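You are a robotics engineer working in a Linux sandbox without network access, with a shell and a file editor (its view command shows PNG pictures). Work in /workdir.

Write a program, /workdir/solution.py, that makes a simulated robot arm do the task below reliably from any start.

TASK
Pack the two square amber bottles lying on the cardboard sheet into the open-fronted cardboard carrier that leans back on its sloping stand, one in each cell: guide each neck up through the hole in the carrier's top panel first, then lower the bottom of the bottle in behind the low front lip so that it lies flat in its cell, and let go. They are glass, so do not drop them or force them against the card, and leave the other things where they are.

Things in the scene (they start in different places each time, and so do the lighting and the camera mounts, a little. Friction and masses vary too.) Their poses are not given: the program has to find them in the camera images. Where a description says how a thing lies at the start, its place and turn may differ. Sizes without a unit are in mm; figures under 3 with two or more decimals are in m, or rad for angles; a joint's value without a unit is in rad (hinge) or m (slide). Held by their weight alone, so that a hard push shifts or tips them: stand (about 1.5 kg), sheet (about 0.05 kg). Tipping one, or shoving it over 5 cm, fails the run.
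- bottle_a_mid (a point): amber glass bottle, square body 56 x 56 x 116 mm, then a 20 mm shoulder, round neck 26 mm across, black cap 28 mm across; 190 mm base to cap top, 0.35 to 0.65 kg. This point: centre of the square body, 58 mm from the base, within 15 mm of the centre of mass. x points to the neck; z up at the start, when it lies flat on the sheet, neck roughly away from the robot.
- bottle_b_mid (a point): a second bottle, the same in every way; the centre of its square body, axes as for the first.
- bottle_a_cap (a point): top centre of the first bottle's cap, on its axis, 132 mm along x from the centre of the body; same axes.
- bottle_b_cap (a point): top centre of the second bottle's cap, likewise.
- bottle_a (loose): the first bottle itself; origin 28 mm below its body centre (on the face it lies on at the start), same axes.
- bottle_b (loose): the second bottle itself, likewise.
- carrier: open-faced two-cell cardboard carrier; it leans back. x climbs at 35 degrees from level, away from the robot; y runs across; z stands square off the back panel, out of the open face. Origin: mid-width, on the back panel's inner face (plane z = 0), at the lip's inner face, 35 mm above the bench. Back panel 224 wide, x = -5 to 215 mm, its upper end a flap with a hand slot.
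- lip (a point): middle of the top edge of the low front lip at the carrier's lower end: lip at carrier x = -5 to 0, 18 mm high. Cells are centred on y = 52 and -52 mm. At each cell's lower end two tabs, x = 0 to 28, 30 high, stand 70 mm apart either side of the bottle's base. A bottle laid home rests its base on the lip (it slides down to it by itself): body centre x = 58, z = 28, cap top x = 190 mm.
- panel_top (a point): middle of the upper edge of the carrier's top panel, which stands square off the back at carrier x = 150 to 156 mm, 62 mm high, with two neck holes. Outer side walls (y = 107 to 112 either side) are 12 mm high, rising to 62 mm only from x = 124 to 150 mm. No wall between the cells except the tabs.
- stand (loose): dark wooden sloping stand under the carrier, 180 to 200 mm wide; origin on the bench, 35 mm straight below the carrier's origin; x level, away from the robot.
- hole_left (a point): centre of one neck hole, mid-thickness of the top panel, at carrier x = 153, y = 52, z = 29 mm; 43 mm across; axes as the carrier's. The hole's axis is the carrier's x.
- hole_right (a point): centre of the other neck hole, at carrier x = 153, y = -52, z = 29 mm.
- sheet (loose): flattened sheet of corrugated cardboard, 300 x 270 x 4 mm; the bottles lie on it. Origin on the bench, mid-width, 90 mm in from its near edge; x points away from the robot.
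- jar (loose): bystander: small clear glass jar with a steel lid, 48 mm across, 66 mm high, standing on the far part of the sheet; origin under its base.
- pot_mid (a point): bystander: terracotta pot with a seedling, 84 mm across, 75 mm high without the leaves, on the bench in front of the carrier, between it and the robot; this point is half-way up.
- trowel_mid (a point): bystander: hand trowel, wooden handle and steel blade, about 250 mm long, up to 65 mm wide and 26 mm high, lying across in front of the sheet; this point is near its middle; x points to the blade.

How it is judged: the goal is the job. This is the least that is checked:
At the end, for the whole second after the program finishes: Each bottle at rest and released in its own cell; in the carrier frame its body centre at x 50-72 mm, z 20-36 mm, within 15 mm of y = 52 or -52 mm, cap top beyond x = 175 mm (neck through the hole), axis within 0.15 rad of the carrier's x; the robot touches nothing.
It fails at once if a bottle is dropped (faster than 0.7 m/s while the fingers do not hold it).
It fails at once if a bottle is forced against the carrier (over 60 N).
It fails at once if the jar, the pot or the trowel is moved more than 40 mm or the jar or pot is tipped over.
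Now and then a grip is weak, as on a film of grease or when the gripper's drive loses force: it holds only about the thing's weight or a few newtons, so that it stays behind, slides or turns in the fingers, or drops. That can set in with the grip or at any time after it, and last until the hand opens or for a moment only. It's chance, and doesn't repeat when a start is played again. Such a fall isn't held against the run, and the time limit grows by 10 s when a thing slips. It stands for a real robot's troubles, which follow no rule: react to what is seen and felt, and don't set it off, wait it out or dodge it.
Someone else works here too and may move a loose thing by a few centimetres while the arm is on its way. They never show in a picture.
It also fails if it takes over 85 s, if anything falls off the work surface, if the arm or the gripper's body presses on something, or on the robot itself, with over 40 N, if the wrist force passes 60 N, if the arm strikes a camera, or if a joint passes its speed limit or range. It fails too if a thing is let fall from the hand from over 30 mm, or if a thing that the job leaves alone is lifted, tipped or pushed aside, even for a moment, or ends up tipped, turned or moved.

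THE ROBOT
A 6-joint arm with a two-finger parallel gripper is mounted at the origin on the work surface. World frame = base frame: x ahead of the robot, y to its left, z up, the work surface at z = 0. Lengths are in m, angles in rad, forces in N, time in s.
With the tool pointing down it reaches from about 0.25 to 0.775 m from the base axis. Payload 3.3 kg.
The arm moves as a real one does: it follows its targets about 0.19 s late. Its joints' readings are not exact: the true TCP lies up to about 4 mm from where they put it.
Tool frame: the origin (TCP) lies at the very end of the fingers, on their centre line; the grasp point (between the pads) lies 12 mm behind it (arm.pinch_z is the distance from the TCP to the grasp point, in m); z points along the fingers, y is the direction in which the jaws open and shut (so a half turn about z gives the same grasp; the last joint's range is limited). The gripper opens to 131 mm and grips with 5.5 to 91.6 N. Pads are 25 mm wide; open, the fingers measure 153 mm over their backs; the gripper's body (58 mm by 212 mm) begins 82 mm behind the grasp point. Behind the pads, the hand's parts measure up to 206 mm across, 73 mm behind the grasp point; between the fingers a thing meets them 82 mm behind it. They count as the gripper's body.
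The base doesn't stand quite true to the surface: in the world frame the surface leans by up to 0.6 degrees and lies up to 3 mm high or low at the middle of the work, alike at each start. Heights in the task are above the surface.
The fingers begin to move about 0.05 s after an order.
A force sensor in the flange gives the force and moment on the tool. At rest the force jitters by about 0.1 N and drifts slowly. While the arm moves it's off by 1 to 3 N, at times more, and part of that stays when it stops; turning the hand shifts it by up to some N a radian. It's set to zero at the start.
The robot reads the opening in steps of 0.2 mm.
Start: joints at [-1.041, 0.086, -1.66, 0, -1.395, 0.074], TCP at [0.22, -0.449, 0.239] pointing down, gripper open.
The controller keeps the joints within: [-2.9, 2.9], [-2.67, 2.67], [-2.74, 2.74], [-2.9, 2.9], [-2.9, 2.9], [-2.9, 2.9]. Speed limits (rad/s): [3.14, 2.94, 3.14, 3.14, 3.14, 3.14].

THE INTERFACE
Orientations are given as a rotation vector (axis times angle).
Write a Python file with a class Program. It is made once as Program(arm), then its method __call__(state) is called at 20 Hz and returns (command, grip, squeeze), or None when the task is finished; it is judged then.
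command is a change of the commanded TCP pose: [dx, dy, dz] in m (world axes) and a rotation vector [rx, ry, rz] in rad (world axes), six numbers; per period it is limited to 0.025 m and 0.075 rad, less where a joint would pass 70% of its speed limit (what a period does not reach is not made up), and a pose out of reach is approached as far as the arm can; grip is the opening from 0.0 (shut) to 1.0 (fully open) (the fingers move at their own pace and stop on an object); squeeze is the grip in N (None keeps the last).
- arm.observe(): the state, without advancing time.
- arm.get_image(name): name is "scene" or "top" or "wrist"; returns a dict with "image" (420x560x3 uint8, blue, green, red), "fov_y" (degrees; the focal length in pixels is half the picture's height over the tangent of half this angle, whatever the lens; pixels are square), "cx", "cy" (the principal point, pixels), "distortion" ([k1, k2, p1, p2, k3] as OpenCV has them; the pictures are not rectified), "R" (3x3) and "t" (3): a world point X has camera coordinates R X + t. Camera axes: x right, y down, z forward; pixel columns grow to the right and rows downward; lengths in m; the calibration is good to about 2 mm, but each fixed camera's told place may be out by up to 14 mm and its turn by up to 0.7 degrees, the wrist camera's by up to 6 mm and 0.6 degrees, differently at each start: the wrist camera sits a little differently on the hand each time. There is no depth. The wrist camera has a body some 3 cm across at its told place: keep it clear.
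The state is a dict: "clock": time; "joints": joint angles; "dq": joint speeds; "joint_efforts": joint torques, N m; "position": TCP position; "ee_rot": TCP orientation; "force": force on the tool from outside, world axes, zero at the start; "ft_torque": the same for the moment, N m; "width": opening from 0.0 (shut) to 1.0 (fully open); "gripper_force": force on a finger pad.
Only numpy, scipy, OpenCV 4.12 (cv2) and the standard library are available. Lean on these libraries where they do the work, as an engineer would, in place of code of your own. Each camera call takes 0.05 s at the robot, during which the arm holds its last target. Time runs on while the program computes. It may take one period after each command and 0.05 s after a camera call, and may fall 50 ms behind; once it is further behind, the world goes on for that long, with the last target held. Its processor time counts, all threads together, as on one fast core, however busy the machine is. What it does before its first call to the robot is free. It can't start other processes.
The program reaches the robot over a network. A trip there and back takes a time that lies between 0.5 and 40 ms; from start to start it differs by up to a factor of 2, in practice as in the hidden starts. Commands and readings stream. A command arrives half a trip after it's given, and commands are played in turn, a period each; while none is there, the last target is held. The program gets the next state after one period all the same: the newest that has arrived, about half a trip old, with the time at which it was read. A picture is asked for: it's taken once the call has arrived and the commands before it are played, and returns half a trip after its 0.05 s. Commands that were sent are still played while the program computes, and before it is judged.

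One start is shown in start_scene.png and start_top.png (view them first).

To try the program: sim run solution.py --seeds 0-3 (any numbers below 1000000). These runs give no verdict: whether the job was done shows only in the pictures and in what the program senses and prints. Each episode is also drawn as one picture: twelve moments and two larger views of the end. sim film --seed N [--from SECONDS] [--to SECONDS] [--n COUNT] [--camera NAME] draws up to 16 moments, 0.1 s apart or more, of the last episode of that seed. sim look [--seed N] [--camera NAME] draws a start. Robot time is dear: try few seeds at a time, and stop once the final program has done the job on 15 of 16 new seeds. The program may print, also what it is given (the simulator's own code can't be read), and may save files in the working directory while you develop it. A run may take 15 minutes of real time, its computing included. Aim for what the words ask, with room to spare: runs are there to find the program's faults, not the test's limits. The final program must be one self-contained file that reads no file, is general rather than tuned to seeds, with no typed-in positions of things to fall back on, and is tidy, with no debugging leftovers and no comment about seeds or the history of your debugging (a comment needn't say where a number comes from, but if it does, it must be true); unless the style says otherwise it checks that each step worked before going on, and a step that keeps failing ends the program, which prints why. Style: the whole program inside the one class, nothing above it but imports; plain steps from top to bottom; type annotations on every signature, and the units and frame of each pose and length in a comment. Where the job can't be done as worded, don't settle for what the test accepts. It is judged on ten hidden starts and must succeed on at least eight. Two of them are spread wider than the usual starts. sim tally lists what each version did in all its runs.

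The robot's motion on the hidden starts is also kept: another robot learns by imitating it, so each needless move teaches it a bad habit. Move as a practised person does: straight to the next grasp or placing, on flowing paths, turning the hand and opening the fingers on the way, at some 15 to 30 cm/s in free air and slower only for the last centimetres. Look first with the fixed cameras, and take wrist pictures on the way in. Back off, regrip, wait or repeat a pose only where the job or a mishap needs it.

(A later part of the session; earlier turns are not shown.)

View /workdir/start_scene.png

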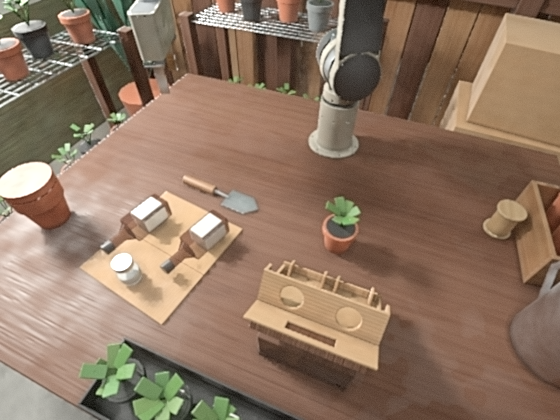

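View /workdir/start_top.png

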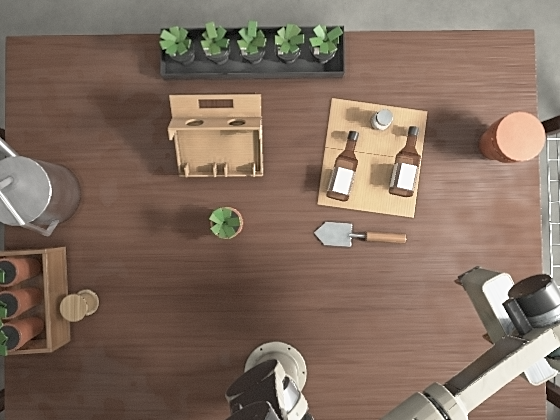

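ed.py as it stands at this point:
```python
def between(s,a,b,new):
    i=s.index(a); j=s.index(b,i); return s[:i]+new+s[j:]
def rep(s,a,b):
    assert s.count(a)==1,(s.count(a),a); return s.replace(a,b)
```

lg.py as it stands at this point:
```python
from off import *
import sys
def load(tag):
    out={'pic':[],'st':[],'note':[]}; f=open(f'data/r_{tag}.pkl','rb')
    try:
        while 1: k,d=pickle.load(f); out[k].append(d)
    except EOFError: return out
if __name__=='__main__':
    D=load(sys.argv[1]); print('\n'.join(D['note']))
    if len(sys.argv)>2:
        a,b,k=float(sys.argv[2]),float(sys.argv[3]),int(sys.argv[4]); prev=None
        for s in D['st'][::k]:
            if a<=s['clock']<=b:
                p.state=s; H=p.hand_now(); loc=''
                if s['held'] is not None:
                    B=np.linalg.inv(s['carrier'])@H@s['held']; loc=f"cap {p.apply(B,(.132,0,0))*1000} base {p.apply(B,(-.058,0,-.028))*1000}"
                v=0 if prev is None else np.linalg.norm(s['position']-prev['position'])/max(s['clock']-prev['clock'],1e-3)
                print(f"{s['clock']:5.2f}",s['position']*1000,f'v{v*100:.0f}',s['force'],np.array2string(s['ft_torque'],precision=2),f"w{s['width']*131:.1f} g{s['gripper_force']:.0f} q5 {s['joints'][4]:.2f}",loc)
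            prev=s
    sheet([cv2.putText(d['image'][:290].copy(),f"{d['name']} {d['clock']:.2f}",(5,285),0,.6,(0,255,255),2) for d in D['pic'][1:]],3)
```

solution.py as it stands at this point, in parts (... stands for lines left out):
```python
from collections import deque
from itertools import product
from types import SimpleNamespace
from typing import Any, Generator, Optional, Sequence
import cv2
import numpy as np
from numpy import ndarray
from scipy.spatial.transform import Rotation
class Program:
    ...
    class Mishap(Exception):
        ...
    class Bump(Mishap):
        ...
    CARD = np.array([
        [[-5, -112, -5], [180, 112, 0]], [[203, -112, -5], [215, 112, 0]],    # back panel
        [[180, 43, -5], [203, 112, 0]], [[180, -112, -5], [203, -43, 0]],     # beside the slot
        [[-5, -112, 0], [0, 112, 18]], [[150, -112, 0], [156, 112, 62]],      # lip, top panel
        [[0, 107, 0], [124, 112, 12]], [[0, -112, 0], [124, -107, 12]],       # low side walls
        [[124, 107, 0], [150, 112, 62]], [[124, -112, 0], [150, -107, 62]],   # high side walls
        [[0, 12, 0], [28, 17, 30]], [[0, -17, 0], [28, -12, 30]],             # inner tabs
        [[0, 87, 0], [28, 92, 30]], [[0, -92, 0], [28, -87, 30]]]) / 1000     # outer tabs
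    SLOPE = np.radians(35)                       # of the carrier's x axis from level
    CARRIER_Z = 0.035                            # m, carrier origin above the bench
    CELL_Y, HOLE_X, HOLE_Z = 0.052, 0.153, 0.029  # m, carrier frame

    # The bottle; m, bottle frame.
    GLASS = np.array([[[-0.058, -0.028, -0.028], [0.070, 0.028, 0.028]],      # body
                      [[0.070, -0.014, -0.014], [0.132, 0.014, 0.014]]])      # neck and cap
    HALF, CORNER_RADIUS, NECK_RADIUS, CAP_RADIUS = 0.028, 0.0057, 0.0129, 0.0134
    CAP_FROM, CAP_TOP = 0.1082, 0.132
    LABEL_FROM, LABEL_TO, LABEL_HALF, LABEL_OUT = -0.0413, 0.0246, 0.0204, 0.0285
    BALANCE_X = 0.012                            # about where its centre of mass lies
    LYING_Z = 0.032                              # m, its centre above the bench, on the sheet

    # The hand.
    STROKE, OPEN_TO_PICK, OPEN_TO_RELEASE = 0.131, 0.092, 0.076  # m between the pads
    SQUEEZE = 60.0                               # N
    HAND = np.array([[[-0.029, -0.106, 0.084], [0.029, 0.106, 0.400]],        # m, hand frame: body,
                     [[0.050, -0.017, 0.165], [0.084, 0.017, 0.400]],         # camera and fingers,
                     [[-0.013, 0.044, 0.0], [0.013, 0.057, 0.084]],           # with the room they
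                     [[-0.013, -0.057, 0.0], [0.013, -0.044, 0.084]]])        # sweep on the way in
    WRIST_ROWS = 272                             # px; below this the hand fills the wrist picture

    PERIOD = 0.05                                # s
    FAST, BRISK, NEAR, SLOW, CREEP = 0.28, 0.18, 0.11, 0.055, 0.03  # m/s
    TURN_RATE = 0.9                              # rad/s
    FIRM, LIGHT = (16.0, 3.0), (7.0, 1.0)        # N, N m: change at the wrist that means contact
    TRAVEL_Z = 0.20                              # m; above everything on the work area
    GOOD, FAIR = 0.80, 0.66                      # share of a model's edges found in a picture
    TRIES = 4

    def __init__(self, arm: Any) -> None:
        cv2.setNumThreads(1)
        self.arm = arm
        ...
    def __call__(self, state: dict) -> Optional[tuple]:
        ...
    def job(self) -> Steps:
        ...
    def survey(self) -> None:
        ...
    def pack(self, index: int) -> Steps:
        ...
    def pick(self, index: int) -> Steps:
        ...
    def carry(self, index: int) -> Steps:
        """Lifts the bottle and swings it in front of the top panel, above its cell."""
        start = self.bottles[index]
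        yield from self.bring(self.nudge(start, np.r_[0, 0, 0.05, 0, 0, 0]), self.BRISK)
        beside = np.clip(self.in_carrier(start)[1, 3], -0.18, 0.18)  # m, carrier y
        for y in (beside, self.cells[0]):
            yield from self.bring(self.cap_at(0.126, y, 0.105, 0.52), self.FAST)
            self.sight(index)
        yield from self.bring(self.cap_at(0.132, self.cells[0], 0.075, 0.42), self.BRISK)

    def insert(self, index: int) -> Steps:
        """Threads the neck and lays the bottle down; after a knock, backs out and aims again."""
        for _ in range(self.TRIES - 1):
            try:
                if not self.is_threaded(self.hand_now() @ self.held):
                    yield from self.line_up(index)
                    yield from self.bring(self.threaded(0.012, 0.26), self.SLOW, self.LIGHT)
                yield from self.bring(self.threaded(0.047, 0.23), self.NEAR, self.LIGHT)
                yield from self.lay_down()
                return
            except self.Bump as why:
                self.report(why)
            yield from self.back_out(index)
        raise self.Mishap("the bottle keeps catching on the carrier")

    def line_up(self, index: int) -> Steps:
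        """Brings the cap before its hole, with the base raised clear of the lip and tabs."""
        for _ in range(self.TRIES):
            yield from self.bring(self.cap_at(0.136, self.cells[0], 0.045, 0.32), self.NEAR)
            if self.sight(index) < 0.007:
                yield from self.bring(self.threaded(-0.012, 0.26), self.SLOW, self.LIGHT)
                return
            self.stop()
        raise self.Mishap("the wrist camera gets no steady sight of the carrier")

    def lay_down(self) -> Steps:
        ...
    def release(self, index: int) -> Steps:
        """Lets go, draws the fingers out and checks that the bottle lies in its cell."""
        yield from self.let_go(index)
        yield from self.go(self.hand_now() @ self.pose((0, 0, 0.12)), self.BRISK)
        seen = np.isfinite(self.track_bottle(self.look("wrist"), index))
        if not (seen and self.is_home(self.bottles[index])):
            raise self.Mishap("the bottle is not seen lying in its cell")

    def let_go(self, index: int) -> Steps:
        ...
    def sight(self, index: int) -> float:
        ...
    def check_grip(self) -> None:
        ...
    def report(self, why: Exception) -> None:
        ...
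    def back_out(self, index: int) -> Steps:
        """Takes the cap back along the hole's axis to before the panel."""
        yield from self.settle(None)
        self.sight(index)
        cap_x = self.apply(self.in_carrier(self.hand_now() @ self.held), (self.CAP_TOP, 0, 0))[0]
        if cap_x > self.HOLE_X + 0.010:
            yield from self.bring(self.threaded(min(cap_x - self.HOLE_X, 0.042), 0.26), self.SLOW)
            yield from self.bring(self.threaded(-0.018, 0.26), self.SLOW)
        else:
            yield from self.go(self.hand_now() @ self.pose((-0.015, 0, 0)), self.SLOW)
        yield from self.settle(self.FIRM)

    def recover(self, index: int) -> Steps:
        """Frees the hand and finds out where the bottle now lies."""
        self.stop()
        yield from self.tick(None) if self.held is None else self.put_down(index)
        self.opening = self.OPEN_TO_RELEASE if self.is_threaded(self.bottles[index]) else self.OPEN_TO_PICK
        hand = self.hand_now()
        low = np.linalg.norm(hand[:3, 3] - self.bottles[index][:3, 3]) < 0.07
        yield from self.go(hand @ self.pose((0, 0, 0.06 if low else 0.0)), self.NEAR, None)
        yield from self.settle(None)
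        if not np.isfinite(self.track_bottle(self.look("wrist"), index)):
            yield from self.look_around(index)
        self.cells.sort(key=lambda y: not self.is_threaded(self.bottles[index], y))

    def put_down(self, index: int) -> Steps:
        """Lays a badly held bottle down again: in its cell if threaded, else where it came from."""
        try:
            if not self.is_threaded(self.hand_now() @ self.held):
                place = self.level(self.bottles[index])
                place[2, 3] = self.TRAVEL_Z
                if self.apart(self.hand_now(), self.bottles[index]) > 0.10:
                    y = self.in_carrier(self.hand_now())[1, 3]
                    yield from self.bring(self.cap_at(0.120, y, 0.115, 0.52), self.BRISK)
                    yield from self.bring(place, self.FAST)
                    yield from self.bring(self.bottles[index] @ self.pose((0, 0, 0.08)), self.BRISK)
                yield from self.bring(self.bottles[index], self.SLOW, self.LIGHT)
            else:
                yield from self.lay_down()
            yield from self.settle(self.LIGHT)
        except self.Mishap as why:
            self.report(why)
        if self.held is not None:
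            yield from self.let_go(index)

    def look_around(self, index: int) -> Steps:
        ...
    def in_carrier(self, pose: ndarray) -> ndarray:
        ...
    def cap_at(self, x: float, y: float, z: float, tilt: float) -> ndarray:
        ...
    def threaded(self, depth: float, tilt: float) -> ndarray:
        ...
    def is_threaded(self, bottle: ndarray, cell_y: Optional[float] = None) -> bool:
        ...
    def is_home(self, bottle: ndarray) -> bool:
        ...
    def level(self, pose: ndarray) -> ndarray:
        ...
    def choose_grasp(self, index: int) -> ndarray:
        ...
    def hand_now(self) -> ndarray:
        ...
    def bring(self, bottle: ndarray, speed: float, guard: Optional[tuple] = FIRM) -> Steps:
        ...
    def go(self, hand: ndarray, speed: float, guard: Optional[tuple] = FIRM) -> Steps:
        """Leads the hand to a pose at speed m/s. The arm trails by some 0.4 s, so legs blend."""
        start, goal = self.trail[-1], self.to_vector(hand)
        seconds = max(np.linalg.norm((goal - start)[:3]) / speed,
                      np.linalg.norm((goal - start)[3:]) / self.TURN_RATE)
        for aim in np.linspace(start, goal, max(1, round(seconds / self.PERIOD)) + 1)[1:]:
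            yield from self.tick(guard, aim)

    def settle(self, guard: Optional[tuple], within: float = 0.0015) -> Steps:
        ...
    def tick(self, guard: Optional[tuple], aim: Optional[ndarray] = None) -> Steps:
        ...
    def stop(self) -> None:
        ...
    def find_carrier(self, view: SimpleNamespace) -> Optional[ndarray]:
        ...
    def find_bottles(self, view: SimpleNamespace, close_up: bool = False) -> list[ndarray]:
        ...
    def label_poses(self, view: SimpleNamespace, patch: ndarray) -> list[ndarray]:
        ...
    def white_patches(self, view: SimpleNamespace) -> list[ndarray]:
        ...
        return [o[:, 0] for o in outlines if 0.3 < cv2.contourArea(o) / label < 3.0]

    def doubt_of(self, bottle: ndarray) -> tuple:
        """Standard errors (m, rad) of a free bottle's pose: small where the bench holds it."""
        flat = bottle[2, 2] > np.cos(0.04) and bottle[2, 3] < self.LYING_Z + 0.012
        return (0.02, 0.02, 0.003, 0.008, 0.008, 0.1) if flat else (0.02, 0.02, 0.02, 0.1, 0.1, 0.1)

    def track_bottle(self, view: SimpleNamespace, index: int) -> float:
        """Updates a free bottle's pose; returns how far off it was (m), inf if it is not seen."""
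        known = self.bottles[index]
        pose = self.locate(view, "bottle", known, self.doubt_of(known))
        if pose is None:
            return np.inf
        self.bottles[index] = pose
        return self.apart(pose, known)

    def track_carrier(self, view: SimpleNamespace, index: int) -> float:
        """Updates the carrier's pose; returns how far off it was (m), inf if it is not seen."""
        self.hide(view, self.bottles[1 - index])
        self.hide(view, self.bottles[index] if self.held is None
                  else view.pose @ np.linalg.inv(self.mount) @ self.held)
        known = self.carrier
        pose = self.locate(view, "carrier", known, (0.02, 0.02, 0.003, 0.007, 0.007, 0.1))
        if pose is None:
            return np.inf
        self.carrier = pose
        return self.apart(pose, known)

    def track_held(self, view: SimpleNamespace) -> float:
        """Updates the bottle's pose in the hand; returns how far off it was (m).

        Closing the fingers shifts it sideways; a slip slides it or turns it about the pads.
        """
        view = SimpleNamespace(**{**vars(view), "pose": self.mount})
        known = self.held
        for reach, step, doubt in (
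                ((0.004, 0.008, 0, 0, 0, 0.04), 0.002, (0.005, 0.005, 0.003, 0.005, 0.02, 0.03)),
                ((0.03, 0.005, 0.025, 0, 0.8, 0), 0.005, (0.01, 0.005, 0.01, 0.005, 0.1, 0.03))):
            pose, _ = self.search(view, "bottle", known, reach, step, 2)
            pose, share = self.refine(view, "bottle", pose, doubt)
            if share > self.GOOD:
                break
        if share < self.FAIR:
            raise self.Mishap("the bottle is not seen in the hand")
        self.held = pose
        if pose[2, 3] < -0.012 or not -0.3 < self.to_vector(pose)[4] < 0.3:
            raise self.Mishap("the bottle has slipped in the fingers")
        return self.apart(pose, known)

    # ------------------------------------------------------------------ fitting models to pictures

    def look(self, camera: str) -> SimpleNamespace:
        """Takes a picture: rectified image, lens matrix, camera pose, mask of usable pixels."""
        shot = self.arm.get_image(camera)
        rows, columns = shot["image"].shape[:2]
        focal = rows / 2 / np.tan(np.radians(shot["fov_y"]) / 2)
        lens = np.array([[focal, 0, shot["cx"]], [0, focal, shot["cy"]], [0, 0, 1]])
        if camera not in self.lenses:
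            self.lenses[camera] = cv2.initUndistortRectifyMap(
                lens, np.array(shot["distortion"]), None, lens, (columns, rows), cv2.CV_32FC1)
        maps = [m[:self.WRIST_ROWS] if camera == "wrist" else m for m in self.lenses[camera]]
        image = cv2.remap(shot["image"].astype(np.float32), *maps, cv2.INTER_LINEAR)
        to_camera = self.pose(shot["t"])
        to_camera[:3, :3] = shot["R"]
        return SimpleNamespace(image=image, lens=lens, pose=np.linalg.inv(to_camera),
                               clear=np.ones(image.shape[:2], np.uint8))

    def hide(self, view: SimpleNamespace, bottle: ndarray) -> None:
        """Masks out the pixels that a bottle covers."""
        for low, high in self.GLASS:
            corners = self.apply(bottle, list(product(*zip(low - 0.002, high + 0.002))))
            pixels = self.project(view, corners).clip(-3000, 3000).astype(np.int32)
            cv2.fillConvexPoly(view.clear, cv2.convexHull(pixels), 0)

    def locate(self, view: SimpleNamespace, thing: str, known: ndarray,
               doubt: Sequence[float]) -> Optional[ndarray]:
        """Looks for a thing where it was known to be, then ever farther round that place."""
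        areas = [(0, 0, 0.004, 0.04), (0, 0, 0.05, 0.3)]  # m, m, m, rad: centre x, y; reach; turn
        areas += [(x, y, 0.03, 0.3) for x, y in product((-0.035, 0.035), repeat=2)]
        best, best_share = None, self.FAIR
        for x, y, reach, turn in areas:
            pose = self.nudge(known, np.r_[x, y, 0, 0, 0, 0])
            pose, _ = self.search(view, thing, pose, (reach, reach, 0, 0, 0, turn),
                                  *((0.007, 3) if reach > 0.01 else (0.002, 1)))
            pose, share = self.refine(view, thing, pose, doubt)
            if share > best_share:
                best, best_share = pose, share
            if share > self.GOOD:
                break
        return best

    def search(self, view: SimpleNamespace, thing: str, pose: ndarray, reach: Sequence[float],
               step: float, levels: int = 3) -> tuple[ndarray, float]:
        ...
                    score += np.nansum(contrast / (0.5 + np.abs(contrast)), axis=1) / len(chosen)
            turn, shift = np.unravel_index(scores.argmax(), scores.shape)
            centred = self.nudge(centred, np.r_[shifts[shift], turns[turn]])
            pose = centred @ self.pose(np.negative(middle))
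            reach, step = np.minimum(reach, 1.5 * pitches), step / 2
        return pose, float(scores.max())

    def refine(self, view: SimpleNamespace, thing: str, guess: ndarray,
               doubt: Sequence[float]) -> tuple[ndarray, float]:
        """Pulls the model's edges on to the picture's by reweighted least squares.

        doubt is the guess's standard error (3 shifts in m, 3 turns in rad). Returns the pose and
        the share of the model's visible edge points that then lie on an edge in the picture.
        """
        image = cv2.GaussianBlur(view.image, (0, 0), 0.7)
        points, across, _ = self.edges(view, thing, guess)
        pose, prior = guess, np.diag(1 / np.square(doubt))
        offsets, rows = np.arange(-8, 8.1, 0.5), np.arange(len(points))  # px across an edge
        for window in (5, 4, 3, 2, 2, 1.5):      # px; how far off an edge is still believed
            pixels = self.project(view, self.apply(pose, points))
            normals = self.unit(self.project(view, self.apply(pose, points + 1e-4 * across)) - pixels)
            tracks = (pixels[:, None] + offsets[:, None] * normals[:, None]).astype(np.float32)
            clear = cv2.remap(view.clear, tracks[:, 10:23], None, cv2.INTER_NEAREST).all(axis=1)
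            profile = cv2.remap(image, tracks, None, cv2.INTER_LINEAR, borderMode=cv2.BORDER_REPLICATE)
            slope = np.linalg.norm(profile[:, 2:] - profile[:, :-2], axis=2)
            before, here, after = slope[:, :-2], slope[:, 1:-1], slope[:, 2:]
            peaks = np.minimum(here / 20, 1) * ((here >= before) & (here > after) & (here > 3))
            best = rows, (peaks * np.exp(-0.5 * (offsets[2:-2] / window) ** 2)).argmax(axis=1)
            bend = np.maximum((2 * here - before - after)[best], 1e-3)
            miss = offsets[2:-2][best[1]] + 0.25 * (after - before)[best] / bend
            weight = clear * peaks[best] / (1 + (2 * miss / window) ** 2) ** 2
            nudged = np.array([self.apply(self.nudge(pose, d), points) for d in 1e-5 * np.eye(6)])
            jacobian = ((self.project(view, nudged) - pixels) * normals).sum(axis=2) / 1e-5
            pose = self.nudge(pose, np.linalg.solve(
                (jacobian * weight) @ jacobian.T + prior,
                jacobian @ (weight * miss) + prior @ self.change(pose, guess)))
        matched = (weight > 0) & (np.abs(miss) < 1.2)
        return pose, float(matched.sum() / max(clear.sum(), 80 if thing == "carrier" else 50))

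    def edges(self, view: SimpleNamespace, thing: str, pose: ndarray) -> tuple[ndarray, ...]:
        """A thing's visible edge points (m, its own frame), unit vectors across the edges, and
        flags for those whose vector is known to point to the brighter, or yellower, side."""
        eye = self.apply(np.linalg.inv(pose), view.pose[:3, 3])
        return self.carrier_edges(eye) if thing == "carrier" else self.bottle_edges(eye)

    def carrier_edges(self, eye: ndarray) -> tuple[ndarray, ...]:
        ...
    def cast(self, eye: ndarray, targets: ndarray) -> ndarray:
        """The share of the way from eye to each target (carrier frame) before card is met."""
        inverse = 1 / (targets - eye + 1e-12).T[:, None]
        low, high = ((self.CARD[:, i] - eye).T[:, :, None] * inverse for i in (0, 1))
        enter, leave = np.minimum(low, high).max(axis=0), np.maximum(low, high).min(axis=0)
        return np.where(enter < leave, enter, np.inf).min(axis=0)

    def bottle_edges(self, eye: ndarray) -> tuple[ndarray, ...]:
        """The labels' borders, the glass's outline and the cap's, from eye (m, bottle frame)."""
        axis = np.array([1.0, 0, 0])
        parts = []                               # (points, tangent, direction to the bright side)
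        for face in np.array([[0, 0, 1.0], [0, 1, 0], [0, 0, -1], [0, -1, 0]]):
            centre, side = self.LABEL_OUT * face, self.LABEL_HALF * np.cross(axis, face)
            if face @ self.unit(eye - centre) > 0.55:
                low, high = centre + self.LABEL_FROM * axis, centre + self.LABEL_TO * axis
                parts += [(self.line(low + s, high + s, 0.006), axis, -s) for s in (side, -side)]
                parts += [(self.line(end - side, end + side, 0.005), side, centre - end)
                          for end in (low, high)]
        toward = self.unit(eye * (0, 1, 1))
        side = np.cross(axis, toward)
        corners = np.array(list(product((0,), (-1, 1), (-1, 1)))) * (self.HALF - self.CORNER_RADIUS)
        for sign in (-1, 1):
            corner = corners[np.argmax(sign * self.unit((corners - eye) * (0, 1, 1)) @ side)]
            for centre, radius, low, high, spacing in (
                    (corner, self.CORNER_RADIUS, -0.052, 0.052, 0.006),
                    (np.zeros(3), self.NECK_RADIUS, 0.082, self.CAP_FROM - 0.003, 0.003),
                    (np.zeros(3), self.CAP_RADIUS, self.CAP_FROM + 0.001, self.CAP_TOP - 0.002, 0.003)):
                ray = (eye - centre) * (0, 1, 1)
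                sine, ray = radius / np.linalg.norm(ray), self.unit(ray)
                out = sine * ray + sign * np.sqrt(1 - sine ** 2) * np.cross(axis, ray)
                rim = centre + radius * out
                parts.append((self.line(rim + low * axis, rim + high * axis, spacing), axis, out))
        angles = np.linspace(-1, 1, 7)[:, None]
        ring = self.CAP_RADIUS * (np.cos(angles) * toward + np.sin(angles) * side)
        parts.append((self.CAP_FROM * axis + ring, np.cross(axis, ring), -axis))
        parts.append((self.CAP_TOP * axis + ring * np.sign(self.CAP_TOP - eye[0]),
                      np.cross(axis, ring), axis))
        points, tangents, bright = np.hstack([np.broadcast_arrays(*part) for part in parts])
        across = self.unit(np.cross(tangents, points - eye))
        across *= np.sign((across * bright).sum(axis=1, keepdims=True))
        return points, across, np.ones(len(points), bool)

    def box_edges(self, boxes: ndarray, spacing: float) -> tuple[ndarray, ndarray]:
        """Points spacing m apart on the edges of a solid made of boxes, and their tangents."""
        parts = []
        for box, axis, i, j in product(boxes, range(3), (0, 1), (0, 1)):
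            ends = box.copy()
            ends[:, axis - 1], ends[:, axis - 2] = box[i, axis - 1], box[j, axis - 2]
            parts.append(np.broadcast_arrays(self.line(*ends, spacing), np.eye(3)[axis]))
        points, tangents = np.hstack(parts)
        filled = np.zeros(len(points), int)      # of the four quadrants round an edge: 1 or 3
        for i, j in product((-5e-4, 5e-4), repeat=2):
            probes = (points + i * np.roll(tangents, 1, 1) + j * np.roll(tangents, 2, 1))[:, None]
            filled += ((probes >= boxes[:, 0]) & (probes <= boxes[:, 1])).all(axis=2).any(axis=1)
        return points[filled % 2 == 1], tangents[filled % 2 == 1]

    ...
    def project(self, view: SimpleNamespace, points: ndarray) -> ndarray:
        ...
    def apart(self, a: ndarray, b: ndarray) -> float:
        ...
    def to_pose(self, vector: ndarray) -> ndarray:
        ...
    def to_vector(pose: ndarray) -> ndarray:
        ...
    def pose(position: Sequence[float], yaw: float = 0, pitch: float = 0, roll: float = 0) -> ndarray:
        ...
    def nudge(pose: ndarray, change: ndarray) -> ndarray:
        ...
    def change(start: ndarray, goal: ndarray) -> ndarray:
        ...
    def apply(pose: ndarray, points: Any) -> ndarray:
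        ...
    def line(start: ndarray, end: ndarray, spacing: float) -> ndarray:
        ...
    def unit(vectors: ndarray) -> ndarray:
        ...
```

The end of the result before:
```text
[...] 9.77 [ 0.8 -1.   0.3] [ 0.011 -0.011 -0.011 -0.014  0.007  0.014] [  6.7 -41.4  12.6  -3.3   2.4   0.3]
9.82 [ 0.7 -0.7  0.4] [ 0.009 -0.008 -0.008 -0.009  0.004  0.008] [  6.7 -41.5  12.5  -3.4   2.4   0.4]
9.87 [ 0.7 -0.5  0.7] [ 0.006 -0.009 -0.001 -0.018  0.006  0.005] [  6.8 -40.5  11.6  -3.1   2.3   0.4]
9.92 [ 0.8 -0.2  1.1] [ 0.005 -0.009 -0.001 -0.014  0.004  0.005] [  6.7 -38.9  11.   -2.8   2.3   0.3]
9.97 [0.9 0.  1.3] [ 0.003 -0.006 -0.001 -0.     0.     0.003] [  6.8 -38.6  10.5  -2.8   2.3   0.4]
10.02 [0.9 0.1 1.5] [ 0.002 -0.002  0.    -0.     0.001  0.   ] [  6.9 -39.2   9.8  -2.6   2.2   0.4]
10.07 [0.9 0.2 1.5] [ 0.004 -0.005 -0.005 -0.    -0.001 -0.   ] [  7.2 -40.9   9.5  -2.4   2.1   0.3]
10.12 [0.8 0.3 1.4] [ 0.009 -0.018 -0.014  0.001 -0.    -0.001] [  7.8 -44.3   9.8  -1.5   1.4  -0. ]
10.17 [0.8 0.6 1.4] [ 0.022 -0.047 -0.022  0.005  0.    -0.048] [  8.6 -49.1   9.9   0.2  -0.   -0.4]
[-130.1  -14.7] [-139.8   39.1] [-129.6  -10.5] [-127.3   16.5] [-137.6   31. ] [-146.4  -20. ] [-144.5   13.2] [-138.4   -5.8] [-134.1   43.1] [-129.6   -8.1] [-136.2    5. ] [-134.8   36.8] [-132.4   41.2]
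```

```bash
cd /workdir; cat > /tmp/e.py <<'E'
import sys; sys.path.insert(0,'/workdir')
from ed import *
s=open('solution.py').read()
s=rep(s,"    TURN_RATE = 0.9                              # rad/s\n","    LEVER = 0.27                                 # m; a turn of 1 rad takes as long as this much way\n")
s=rep(s,'''        seconds = max(np.linalg.norm((goal - start)[:3]) / speed,
                      np.linalg.norm((goal - start)[3:]) / self.TURN_RATE)
        for aim in np.linspace(start, goal, max(1, round(seconds / self.PERIOD)) + 1)[1:]:''','''        way = max(np.linalg.norm((goal - start)[:3]), self.LEVER * np.linalg.norm((goal - start)[3:]))
        for aim in np.linspace(start, goal, max(1, round(way / speed / self.PERIOD)) + 1)[1:]:''')
# bottle edges
s=between(s,'    def bottle_edges(','    def box_edges(','''    def bottle_edges(self, eye: ndarray) -> tuple[ndarray, ...]:
        """The labels' borders, the glass's outline and the cap's, from eye (m, bottle frame)."""
        axis = np.array([1.0, 0, 0])
        labels, outline = [], []                 # (points, tangent, direction to the bright side)
        for face in np.array([[0, 0, 1.0], [0, 1, 0], [0, 0, -1], [0, -1, 0]]):
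            centre, side = self.LABEL_OUT * face, self.LABEL_HALF * np.cross(axis, face)
            if face @ self.unit(eye - centre) > 0.55:
                low, high = centre + self.LABEL_FROM * axis, centre + self.LABEL_TO * axis
                labels += [(self.line(low + s, high + s, 0.006), axis, -s) for s in (side, -side)]
                labels += [(self.line(end - side, end + side, 0.004), side, centre - end)
                           for end in (low, high)]
        toward = self.unit(eye * (0, 1, 1))
        side = np.cross(axis, toward)
        corners = np.array(list(product((0,), (-1, 1), (-1, 1)))) * (self.HALF - self.ROUNDS[0, 2])
        for sign in (-1, 1):
            corner = corners[np.argmax(sign * self.unit((corners - eye) * (0, 1, 1)) @ side)]
            for centre, (x0, x1, r0, r1) in zip((corner, 0, 0, 0), self.ROUNDS):
                ray = (eye - centre) * (0, 1, 1)
                sine = (r0 + (r1 - r0) * (eye[0] - x0) / (x1 - x0)) / np.linalg.norm(ray)
                sine, ray = np.clip(sine, -1, 1), self.unit(ray)
                out = sine * ray + sign * np.sqrt(1 - sine ** 2) * np.cross(axis, ray)
                low, high = centre + x0 * axis + r0 * out, centre + x1 * axis + r1 * out
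                outline.append((self.line(low, high, 0.03 * np.sqrt(x1 - x0)), high - low, out))
        angles = np.linspace(-1, 1, 9)[:, None]
        ring = self.ROUNDS[3, 2] * (np.cos(angles) * toward + np.sin(angles) * side)
        outline.append((self.CAP_FROM * axis + ring, np.cross(axis, ring), -axis))
        outline.append((self.CAP_TOP * axis + ring * np.sign(self.CAP_TOP - eye[0]),
                        np.cross(axis, ring), axis))
        points, tangents, bright = np.hstack([np.broadcast_arrays(*p) for p in labels + outline])
        across = self.unit(np.cross(tangents, points - eye))
        across *= np.sign((across * bright).sum(axis=1, keepdims=True))
        return points, across, np.arange(len(points)) < sum(len(part[0]) for part in labels)

''')
s=between(s,'    HALF, CORNER_RADIUS','    LABEL_FROM, L','''    ROUNDS = np.array([[-0.052, 0.052, 0.0057, 0.0057],   # from x, to x, radius at each: corner,
                       [0.061, 0.076, 0.0245, 0.0145],    # shoulder,
                       [0.081, 0.106, 0.0129, 0.0129],    # neck
                       [0.109, 0.130, 0.0134, 0.0134]])   # and cap
    HALF, CAP_FROM, CAP_TOP = 0.028, 0.1082, 0.132
''')
open('solution.py','w').write(s)
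E
python3 /tmp/e.py; cat > t6.py <<'E'
from lg import *
# mean signed miss (mm) per group of model points, over good fits
rows=[]
for tag in ['6b089b','620e30','41c7f8','79a2e1','e794f9']:
    D=load(tag)['pic']
    for d,nx in zip(D[2:-1],D[3:]):
        w=view(d)
        if d['held'] is not None: T=w.pose@np.linalg.inv(p.mount)@d['held']
        else:
            T=min(nx['bottles'],key=lambda b:np.linalg.norm((b-w.pose)[:2,3]))
            if T[2,3]>.05: continue
        T,q=p.refine(w,'bottle',T,(.005,.005,.003,.005,.01,.03))
        if q<.7: continue
        P,A,S=p.edges(w,'bottle',T); o=np.arange(-2,2.01,.1)/1000
        tr=p.project(w,p.apply(T,P[:,None]+o[:,None]*A[:,None])).astype(np.float32)
        pr=cv2.remap(cv2.GaussianBlur(w.image,(0,0),.7),tr,None,cv2.INTER_CUBIC,borderValue=(np.nan,)*3); g=np.linalg.norm(pr[:,4:]-pr[:,:-4],axis=2); ok=np.isfinite(g).all(1)
        rows.append(np.c_[P[:,0]*1000,S,abs(A[:,0])>.8,o[2:-2][g.argmax(1)]*1000,np.full(len(P),d['held'] is not None)][ok])
R=np.vstack(rows)
for n,m in dict(labside=(R[:,1]==1)&(R[:,2]==0),labfront=(R[:,1]==1)&(R[:,2]==1)&(R[:,0]>0),labback=(R[:,1]==1)&(R[:,2]==1)&(R[:,0]<0),body=(R[:,1]==0)&(R[:,0]<55),sh1=(R[:,0]>58)&(R[:,0]<66),sh2=(R[:,0]>71)&(R[:,0]<78),neck=(R[:,0]>80)&(R[:,0]<107),capfrom=abs(R[:,0]-108.2)<.01,cap=(R[:,0]>109)&(R[:,0]<131),top=R[:,0]>131).items():
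    print(n,[np.percentile(R[m&(R[:,4]==h),3],[25,50,75]).round(2).tolist() for h in (0,1) if (m&(R[:,4]==h)).any()])
E
python3 t6.py
```

```text
labside [[-0.4, -0.2, 0.1], [-0.1, 0.2, 1.1]]
labfront [[-0.2, -0.05, 0.2], [-0.1, 0.0, 0.1]]
labback [[-0.5, -0.1, 0.3]]
body [[-0.7, 0.0, 0.4], [-0.75, 0.0, 0.3]]
sh1 [[-0.2, 0.1, 0.3], [0.1, 0.3, 0.5]]
sh2 [[-0.4, -0.2, 0.0], [-0.1, 0.1, 0.2]]
neck [[-0.2, 0.0, 0.1], [-0.1, 0.0, 0.1]]
capfrom [[-1.2, -0.6, 0.1], [-1.3, -0.8, -0.1]]
cap [[-0.6, -0.3, 0.0], [-0.2, 0.0, 0.1]]
top [[-0.4, -0.1, 0.1], [-0.3, 0.0, 0.2]]
```

```bash
cd /workdir; cat > /tmp/e.py <<'E'
import sys; sys.path.insert(0,'/workdir')
from ed import *
s=open('solution.py').read()
s=rep(s,'0.028, 0.1082, 0.132','0.028, 0.1086, 0.132')
s=between(s,'    def locate(','    def refine(','''    def locate(self, view: SimpleNamespace, thing: str, known: ndarray, doubt: Sequence[float],
               reach: Sequence[float]) -> Optional[ndarray]:
        """Fits a thing where it was known to be; if that is not convincing, searches within reach
        (m, rad), at first all over and then by quarters. None if nothing fits."""
        best, best_share = self.refine(view, thing, known, doubt)
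        halved = np.array(reach) * (0.6, 0.6, 0.6, 1, 1, 1)
        quarters = [(np.r_[i, j, j, 0, 0, 0] * halved, halved) for i, j in product((-1, 1), repeat=2)]
        for offset, span in [(np.zeros(6), reach)] + quarters:
            if best_share > self.GOOD:
                break
            pose, _ = self.search(view, thing, self.nudge(known, offset), span, 0.007)
            pose, share = self.refine(view, thing, pose, doubt)
            agreed = self.apart(pose, best) < 0.003
            if share > best_share:
                best, best_share = pose, share
            if agreed and best_share > self.FAIR:
                break
        return best if best_share > self.FAIR else None

    def search(self, view: SimpleNamespace, thing: str, pose: ndarray, reach: Sequence[float],
               step: float, levels: int = 3) -> tuple[ndarray, float]:
        """Grid search round a pose for the best contrast across the model's edges.

        reach is the range of shift (m) and turn (rad) along the view's reference axes; step (m)
        is the first grid's pitch, halved at each level. Returns the pose and its score.
        """
        blue, green, red = cv2.split(view.image)
        light = 3 * cv2.log(green + 20)
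        if thing == "carrier":                   # card is yellower than what lies behind it
            signed_map, plain_map, middle = (green - 0.85 * blue) / 25, light, (0.1, 0, 0.02)
        else:                                    # labels are bright; amber is dark and reddish
            signed_map, plain_map, middle = light, (2 * green - red) / 40, (0.035, 0, 0.02)
        camera = view.lens @ np.linalg.inv(view.pose)[:3]
        for _ in range(levels):
            points, across, signed = self.edges(view, thing, pose)
            centred = pose @ self.pose(middle)   # turns are about the thing's middle
            scale = view.lens[0, 0] / np.linalg.norm(view.pose[:3, 3] - centred[:3, 3])  # px per m
            pixels = self.project(view, self.apply(pose, points))
            beyond = pixels - np.clip(pixels, 0, view.clear.shape[::-1])
            usable = np.linalg.norm(beyond, axis=1) <= scale * max(reach[:3])
            usable &= signed | (thing == "bottle" or step < 0.005)  # thin walls need a fine grid
            pitches = step * np.array([1, 1, 1, 25, 10, 10])
            grid = [pitch * np.arange(-n, n + 1) for pitch, n in zip(pitches, np.round(reach / pitches))]
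            shifts, turns = np.array(list(product(*grid[:3]))), np.array(list(product(*grid[3:])))
            origins = ((centred[:3, 3] + shifts) @ camera[:, :3].T + camera[:, 3]).astype(np.float32)
            scores = np.zeros((len(turns), len(shifts)))
            for image, is_signed in ((signed_map, True), (plain_map, False)):
                chosen = np.flatnonzero(usable & (signed == is_signed))
                chosen = chosen[::1 + len(chosen) // 90]
                if len(chosen) == 0:
                    continue
                image = cv2.GaussianBlur(image, (0, 0), max(0.6, 0.35 * step * scale))
                image[view.clear == 0] = np.nan
                gap = max(0.7 * step, 1 / scale) * across[chosen]
                probes = np.vstack([points[chosen] + gap, points[chosen] - gap]) - middle
                for score, turn in zip(scores, Rotation.from_rotvec(turns).as_matrix()):
                    offsets = (probes @ (camera[:, :3] @ turn @ pose[:3, :3]).T).astype(np.float32)
                    u, v, w = (origins[:, i, None] + offsets[:, i] for i in range(3))
                    value = cv2.remap(image, u / w, v / w, cv2.INTER_LINEAR, borderValue=np.nan)
                    contrast = np.subtract(*np.hsplit(value, 2))
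                    contrast = contrast if is_signed else np.abs(contrast)
                    score += np.nansum(contrast / (0.5 + np.abs(contrast)), axis=1) / len(chosen)
            turn, shift = np.unravel_index(scores.argmax(), scores.shape)
            centred = self.nudge(centred, np.r_[shifts[shift], turns[turn]])
            pose = centred @ self.pose(np.negative(middle))
            reach, step = np.minimum(reach, 1.5 * pitches), step / 2
        return pose, float(scores.max())

''')
s=between(s,'    def track_bottle(','    # ------------------------------------------------------------------ fitting','''    def track_bottle(self, view: SimpleNamespace, index: int) -> float:
        """Updates a free bottle's pose; returns how far off it was (m), inf if it is not seen."""
        known = self.bottles[index]
        pose = self.locate(view, "bottle", known, self.doubt_of(known), (0.055, 0.055, 0, 0, 0, 0.35))
        if pose is None:
            return np.inf
        self.bottles[index] = pose
        return self.apart(pose, known)

    def track_carrier(self, view: SimpleNamespace, index: int) -> float:
        """Updates the carrier's pose; returns how far off it was (m), inf if it is not seen."""
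        known = self.carrier
        self.hide(view, self.bottles[1 - index], self.GLASS)
        self.hide(view, self.bottles[index] if self.held is None
                  else view.pose @ np.linalg.inv(self.mount) @ self.held, self.GLASS)
        if not 0 < self.project(view, self.apply(known, (0.02, 0, 0)))[0] < view.clear.shape[1]:
            return np.inf                        # less than half of it is in the picture
        pose = self.locate(view, "carrier", known, (0.02, 0.02, 0.003, 0.007, 0.007, 0.1),
                           (0.055, 0.055, 0, 0, 0, 0.25))
        if pose is None:
            return np.inf
        self.carrier = pose
        return self.apart(pose, known)

    def track_held(self, view: SimpleNamespace) -> float:
        """Updates the bottle's pose in the hand; returns how far off it was (m).

        Closing the fingers shifts it sideways; a slip slides it or turns it about the pads.
        """
        view = SimpleNamespace(**{**vars(view), "pose": self.mount})
        known = self.held
        guess, _ = self.search(view, "bottle", known, (0, 0.008, 0, 0, 0, 0.04), 0.002, 1)
        pose, share = self.refine(view, "bottle", guess, (0.005, 0.005, 0.003, 0.005, 0.02, 0.03))
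        if share < self.GOOD:
            pose = self.locate(view, "bottle", known if share < self.FAIR else pose,
                               (0.01, 0.005, 0.01, 0.005, 0.1, 0.03), (0.03, 0, 0.025, 0, 0.8, 0))
        if pose is None:
            raise self.Mishap("the bottle is not seen in the hand")
        self.held = pose
        if pose[2, 3] < -0.012 or abs(self.to_vector(pose)[4]) > 0.3:
            raise self.Mishap("the bottle has slipped in the fingers")
        return self.apart(pose, known)

''')
s=between(s,'        return SimpleNamespace(image=image','    def locate(','''        view = SimpleNamespace(image=image, lens=lens, pose=np.linalg.inv(to_camera),
                               clear=np.ones(image.shape[:2], np.uint8))
        if camera == "wrist":
            hand = view.pose @ np.linalg.inv(self.mount)
            for side in (-1, 1):
                finger = self.pose((0, side * (self.state["width"] * self.STROKE / 2 + 0.007), 0))
                self.hide(view, hand @ finger, self.FINGER)
        return view

    def hide(self, view: SimpleNamespace, pose: ndarray, boxes: ndarray) -> None:
        """Masks out the pixels covered by boxes (m, in the frame of pose)."""
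        for low, high in boxes:
            corners = self.apply(pose, list(product(*zip(low - 0.002, high + 0.002))))
            pixels = self.project(view, corners).clip(-3000, 3000).astype(np.int32)
            cv2.fillConvexPoly(view.clear, cv2.convexHull(pixels), 0)

''')
s=rep(s,"    WRIST_ROWS =","    FINGER = np.array([[[-0.013, -0.005, 0.0], [0.013, 0.005, 0.084]]])       # m, from its own tip\n    WRIST_ROWS =")
s=between(s,'        matched = (weight','    def edges(','''        matched = (weight > 0) & (np.abs(miss) < 1.2)
        endwise = np.abs(self.unit(np.cross(across, self.unit(points - eye)))[:, 0]) < 0.8
        shares = [(matched & group).sum() / max((clear & group).sum(), 25) for group in (endwise, ~endwise)]
        return pose, float(np.mean(shares))

'''.replace("        endwise = np.abs(self.unit(np.cross(across, self.unit(points - eye)))[:, 0]) < 0.8\n","        endwise = np.abs(across[:, 0]) > 0.4     # edges across the thing count as much as along it\n"))
# path
s=between(s,'        yield from self.bring(self.cap_at(0.132, self.cells[0], 0.075','    def insert(','\n')
s=rep(s,"self.bring(self.threaded(0.012, 0.26), self.SLOW, self.LIGHT)","self.bring(self.threaded(0.014, 0.30), self.SLOW, self.LIGHT)")
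s=between(s,'        """Brings the cap before its hole','            self.stop()','''        """Brings the cap before its hole, with the base still high enough to clear the pot."""
        for _ in range(self.TRIES):
            yield from self.bring(self.threaded(-0.028, self.ENTRY_TILT), self.NEAR)
            if self.sight(index) < 0.007:
                yield from self.bring(self.threaded(-0.012, self.ENTRY_TILT), self.SLOW, self.LIGHT)
                return
''')
s=rep(s,"    TRAVEL_Z =","    ENTRY_TILT = 0.45                            # rad from the carrier's x, as the cap nears a hole\n    TRAVEL_Z =")
s=rep(s,"self.bring(self.threaded(-0.018, 0.26), self.SLOW)","self.bring(self.threaded(0.014, 0.30), self.SLOW)\n            yield from self.bring(self.threaded(-0.015, self.ENTRY_TILT), self.SLOW)")
s=rep(s,"""        yield from self.let_go(index)
        yield from self.go(self.hand_now() @ self.pose((0, 0, 0.12)), self.BRISK)
""","""        yield from self.let_go(index)
        yield from self.go(self.hand_now() @ self.pose((0, 0, 0.12)), self.BRISK)
        self.bottles[index] = self.carrier @ self.pose((0.058, self.cells[0], self.HALF))
""")
open('solution.py','w').write(s)
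E
python3 /tmp/e.py; cat > t7.py <<'E'
from lg import *
rng=np.random.default_rng(0); res={}
def best(w,thing,T,doubt):
    c=[p.refine(w,thing,p.nudge(T,np.r_[x,y,z,0,0,0]),doubt) for x,y,z in [(0,0,0),(.003,0,.002),(-.003,0,-.002),(-.006,0,-.004),(0,.003,0),(0,-.003,0)]]
    return max(c,key=lambda a:a[1])
for tag in sys.argv[1:]:
    R=load(tag); D=R['pic']; Cf=R['st'][-1]['carrier']
    for d,nx in zip(D[2:],D[3:]+D[-1:]):
        if d['name']!='wrist': continue
        p.state=min(R['st'],key=lambda s:abs(s['clock']-d['clock'])); w=view(d); jobs=[]
        if d['held'] is None:
            T=min(nx['bottles'],key=lambda b:np.linalg.norm((b-w.pose)[:2,3]) if True else 0)
            jobs.append(('cell' if T[2,3]>.05 else 'free','bottle',T,p.doubt_of(T),(.055,.055,0,0,0,.35),w))
        else:
            jobs.append(('held','bottle',nx['held'] if nx['held'] is not None else d['held'],(.01,.005,.01,.005,.1,.03),(.03,0,.025,0,.8,0),SimpleNamespace(**{**vars(view(d)),'pose':p.mount})))
            p.hide(w,w.pose@np.linalg.inv(p.mount)@d['held'],p.GLASS)
            for b in d['bottles']:
                if b[2,3]>.05: p.hide(w,b,p.GLASS)
            if 0<p.project(w,p.apply(Cf,(.02,0,0)))[0]<560: jobs.append(('carrier','carrier',Cf,(.02,.02,.003,.007,.007,.1),(.055,.055,0,0,0,.25),w))
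        for kind,thing,T,doubt,reach,v in jobs:
            T,q=best(v,thing,T,doubt); out=[]; t=time.process_time()
            for k in range(6):
                amp=np.array([.012,0,.012,0,.3,0] if kind=='held' else [.04,.04,.004,0,0,.15])*(1 if k>1 else .15)
                g=p.nudge(T,rng.uniform(-1,1,6)*amp); r=p.locate(v,thing,g,doubt,reach); out.append(np.inf if r is None else p.apart(r,T)*1000)
            res.setdefault(kind,[]).append((q,out,(time.process_time()-t)/6))
            if max(out)>4 or q<.75: print(tag,round(d['clock'],1),kind,round(q,2),np.array(out))
for k,v in res.items():
    o=np.array([a[1] for a in v]); print(k,len(v),'q',np.percentile([a[0]*100 for a in v],[0,10,50]),'miss',np.isinf(o).mean().round(3),'wrong',(np.isfinite(o)&(o>4)).mean().round(3),'t',np.mean([a[2] for a in v]).round(3))
E
python3 t7.py 6b089b 620e30 41c7f8 79a2e1 e794f9
```

```text
6b089b 6.6 held 0.89 [0.6 0.7 3.8 3.2 7.3 1.2]
6b089b 7.3 held 0.95 [4.6 0.7 2.6 3.5 2.2 2.5]
6b089b 7.3 carrier 0.87 [0.1 0.1 0.1 inf 0.  0.1]
6b089b 10.5 cell 0.9 [0.2 0.1 inf 0.  0.  inf]
6b089b 16.3 held 0.89 [0.6 0.9 2.4 5.8 0.8 inf]
6b089b 17.1 held 0.94 [1.4 1.  1.5 0.6 9.1 1.9]
6b089b 17.1 carrier 0.83 [0.1 0.1 0.1 0.1 0.1 inf]
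620e30 2.3 free 0.58 [6.1 6.1 6.1 6.2 6.2 6. ]
620e30 5.7 held 0.9 [5.2 2.9 7.5 7.5 4.  4.8]
620e30 6.7 held 0.91 [2.  4.8 2.7 3.5 5.4 5. ]
620e30 6.7 carrier 0.71 [0.2 0.2 0.2 0.4 0.1 0.2]
620e30 7.5 held 0.9 [2.8 0.6 5.2 0.8 1.1 2.6]
620e30 10.8 cell 0.92 [0.1 0.2 inf 0.1 0.2 inf]
620e30 16.6 held 0.92 [1.4 2.  5.7 9.2 3.3 3.5]
620e30 17.2 held 0.9 [ 0.3  0.3  0.4 11.5 11.4  1.9]
620e30 17.9 held 0.94 [0.6 0.3 5.8 7.2 5.5 5.1]
620e30 21.2 cell 0.9 [ 0.1  1.7 34.3  0.3  0.1  inf]
41c7f8 6.3 held 0.95 [ 1.   0.7  inf  0.1  inf 12.2]
41c7f8 7.2 held 0.95 [0.1 0.5 1.4 1.2 6.8 inf]
41c7f8 7.9 held 0.95 [0.2 0.1 inf inf inf 3. ]
41c7f8 11.0 cell 0.84 [0.6 0.3 0.7 inf 0.2 0.5]
41c7f8 17.0 held 0.95 [ 2.5  3.   0.5  2.1  4.  10.2]
41c7f8 17.5 held 0.9 [0.5 0.5 inf inf 8.  inf]
41c7f8 26.2 held 0.84 [ 7.1  3.6  4.  17.7 20.3  3.1]
41c7f8 26.9 held 0.95 [ 0.1  6.7  9.6 11.7  6.4  inf]
41c7f8 30.0 cell 0.84 [0.2 1.2 inf 0.2 inf 0. ]
79a2e1 2.0 free 0.67 [11.2 11.3 11.4 10.8 11.  11.2]
79a2e1 5.5 held 0.93 [1.9 1.7 inf inf inf 2.7]
79a2e1 6.4 held 0.86 [1.6 1.7 inf 6.2 2.6 inf]
79a2e1 6.4 carrier 0.74 [0.  0.  0.1 0.1 0.1 0.1]
79a2e1 7.2 held 0.89 [ 3.1  1.1  9.9  inf  1.9 14.6]
79a2e1 12.0 cell 0.9 [0.2 0.1 6.2 0.1 0.2 0. ]
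79a2e1 17.8 held 0.94 [0.7 0.4 6.3 3.3 1.2 2.3]
79a2e1 18.3 held 0.91 [ 0.2  1.4 10.5  0.6 14.5  5.9]
79a2e1 19.0 held 0.9 [ 1.1  2.8  6.  12.3  5.3  3.1]
e794f9 5.6 held 0.86 [ 2.2  1.8  1.6  1.  10.4  0. ]
e794f9 6.5 held 0.88 [ 0.1  0.3  0.3 14.3 14.8  0.2]
e794f9 7.3 held 0.9 [ 0.5  0.1 15.9  0.9  9.4  0.8]
e794f9 10.3 cell 0.64 [65.3 65.3 65.7  inf 65.2 65.7]
e794f9 11.3 cell 0.94 [0.5 0.5 0.8 0.5 inf inf]
e794f9 16.5 held 0.92 [ 0.1  1.4  1.5 16.3 17.2  4.1]
e794f9 17.0 held 0.84 [ 0.4  1.1  0.4 15.3  4.7 14.4]
e794f9 17.0 carrier 0.74 [0.1 0.2 0.8 0.8 0.3 0.3]
e794f9 24.4 held 0.94 [ 0.6  0.7  inf  3.1 14.   2.6]
e794f9 24.9 held 0.85 [5.8 8.8 8.5 6.5 8.9 inf]
e794f9 24.9 carrier 0.72 [0.3 0.3 0.2 0.3 0.3 0.4]
e794f9 32.4 held 0.94 [0.  4.4 1.4 2.4 0.1 1.5]
e794f9 32.9 held 0.83 [ 6.2  0.1  0.3 14.7 15.5 14.1]
e794f9 40.9 held 0.88 [ 4.3  4.5  8.3  1.8  9.  10.3]
e794f9 40.9 carrier 0.74 [0.1 0.3 0.7 0.7 0.5 0.4]
e794f9 41.6 held 0.88 [ 0.   0.1  0.   4.  13.4  8.5]
e794f9 44.8 cell 0.9 [0.1 0.3 1.2 inf 0.9 1.3]
free 28 q [58.1 90.5 94.3] miss 0.0 wrong 0.071 t 0.033
held 38 q [83.  85.9 90.9] miss 0.083 wrong 0.311 t 0.051
carrier 27 q [71.4 74.1 83.6] miss 0.012 wrong 0.0 t 0.097
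cell 12 q [64.1 83.6 89.9] miss 0.167 wrong 0.097 t 0.069
```

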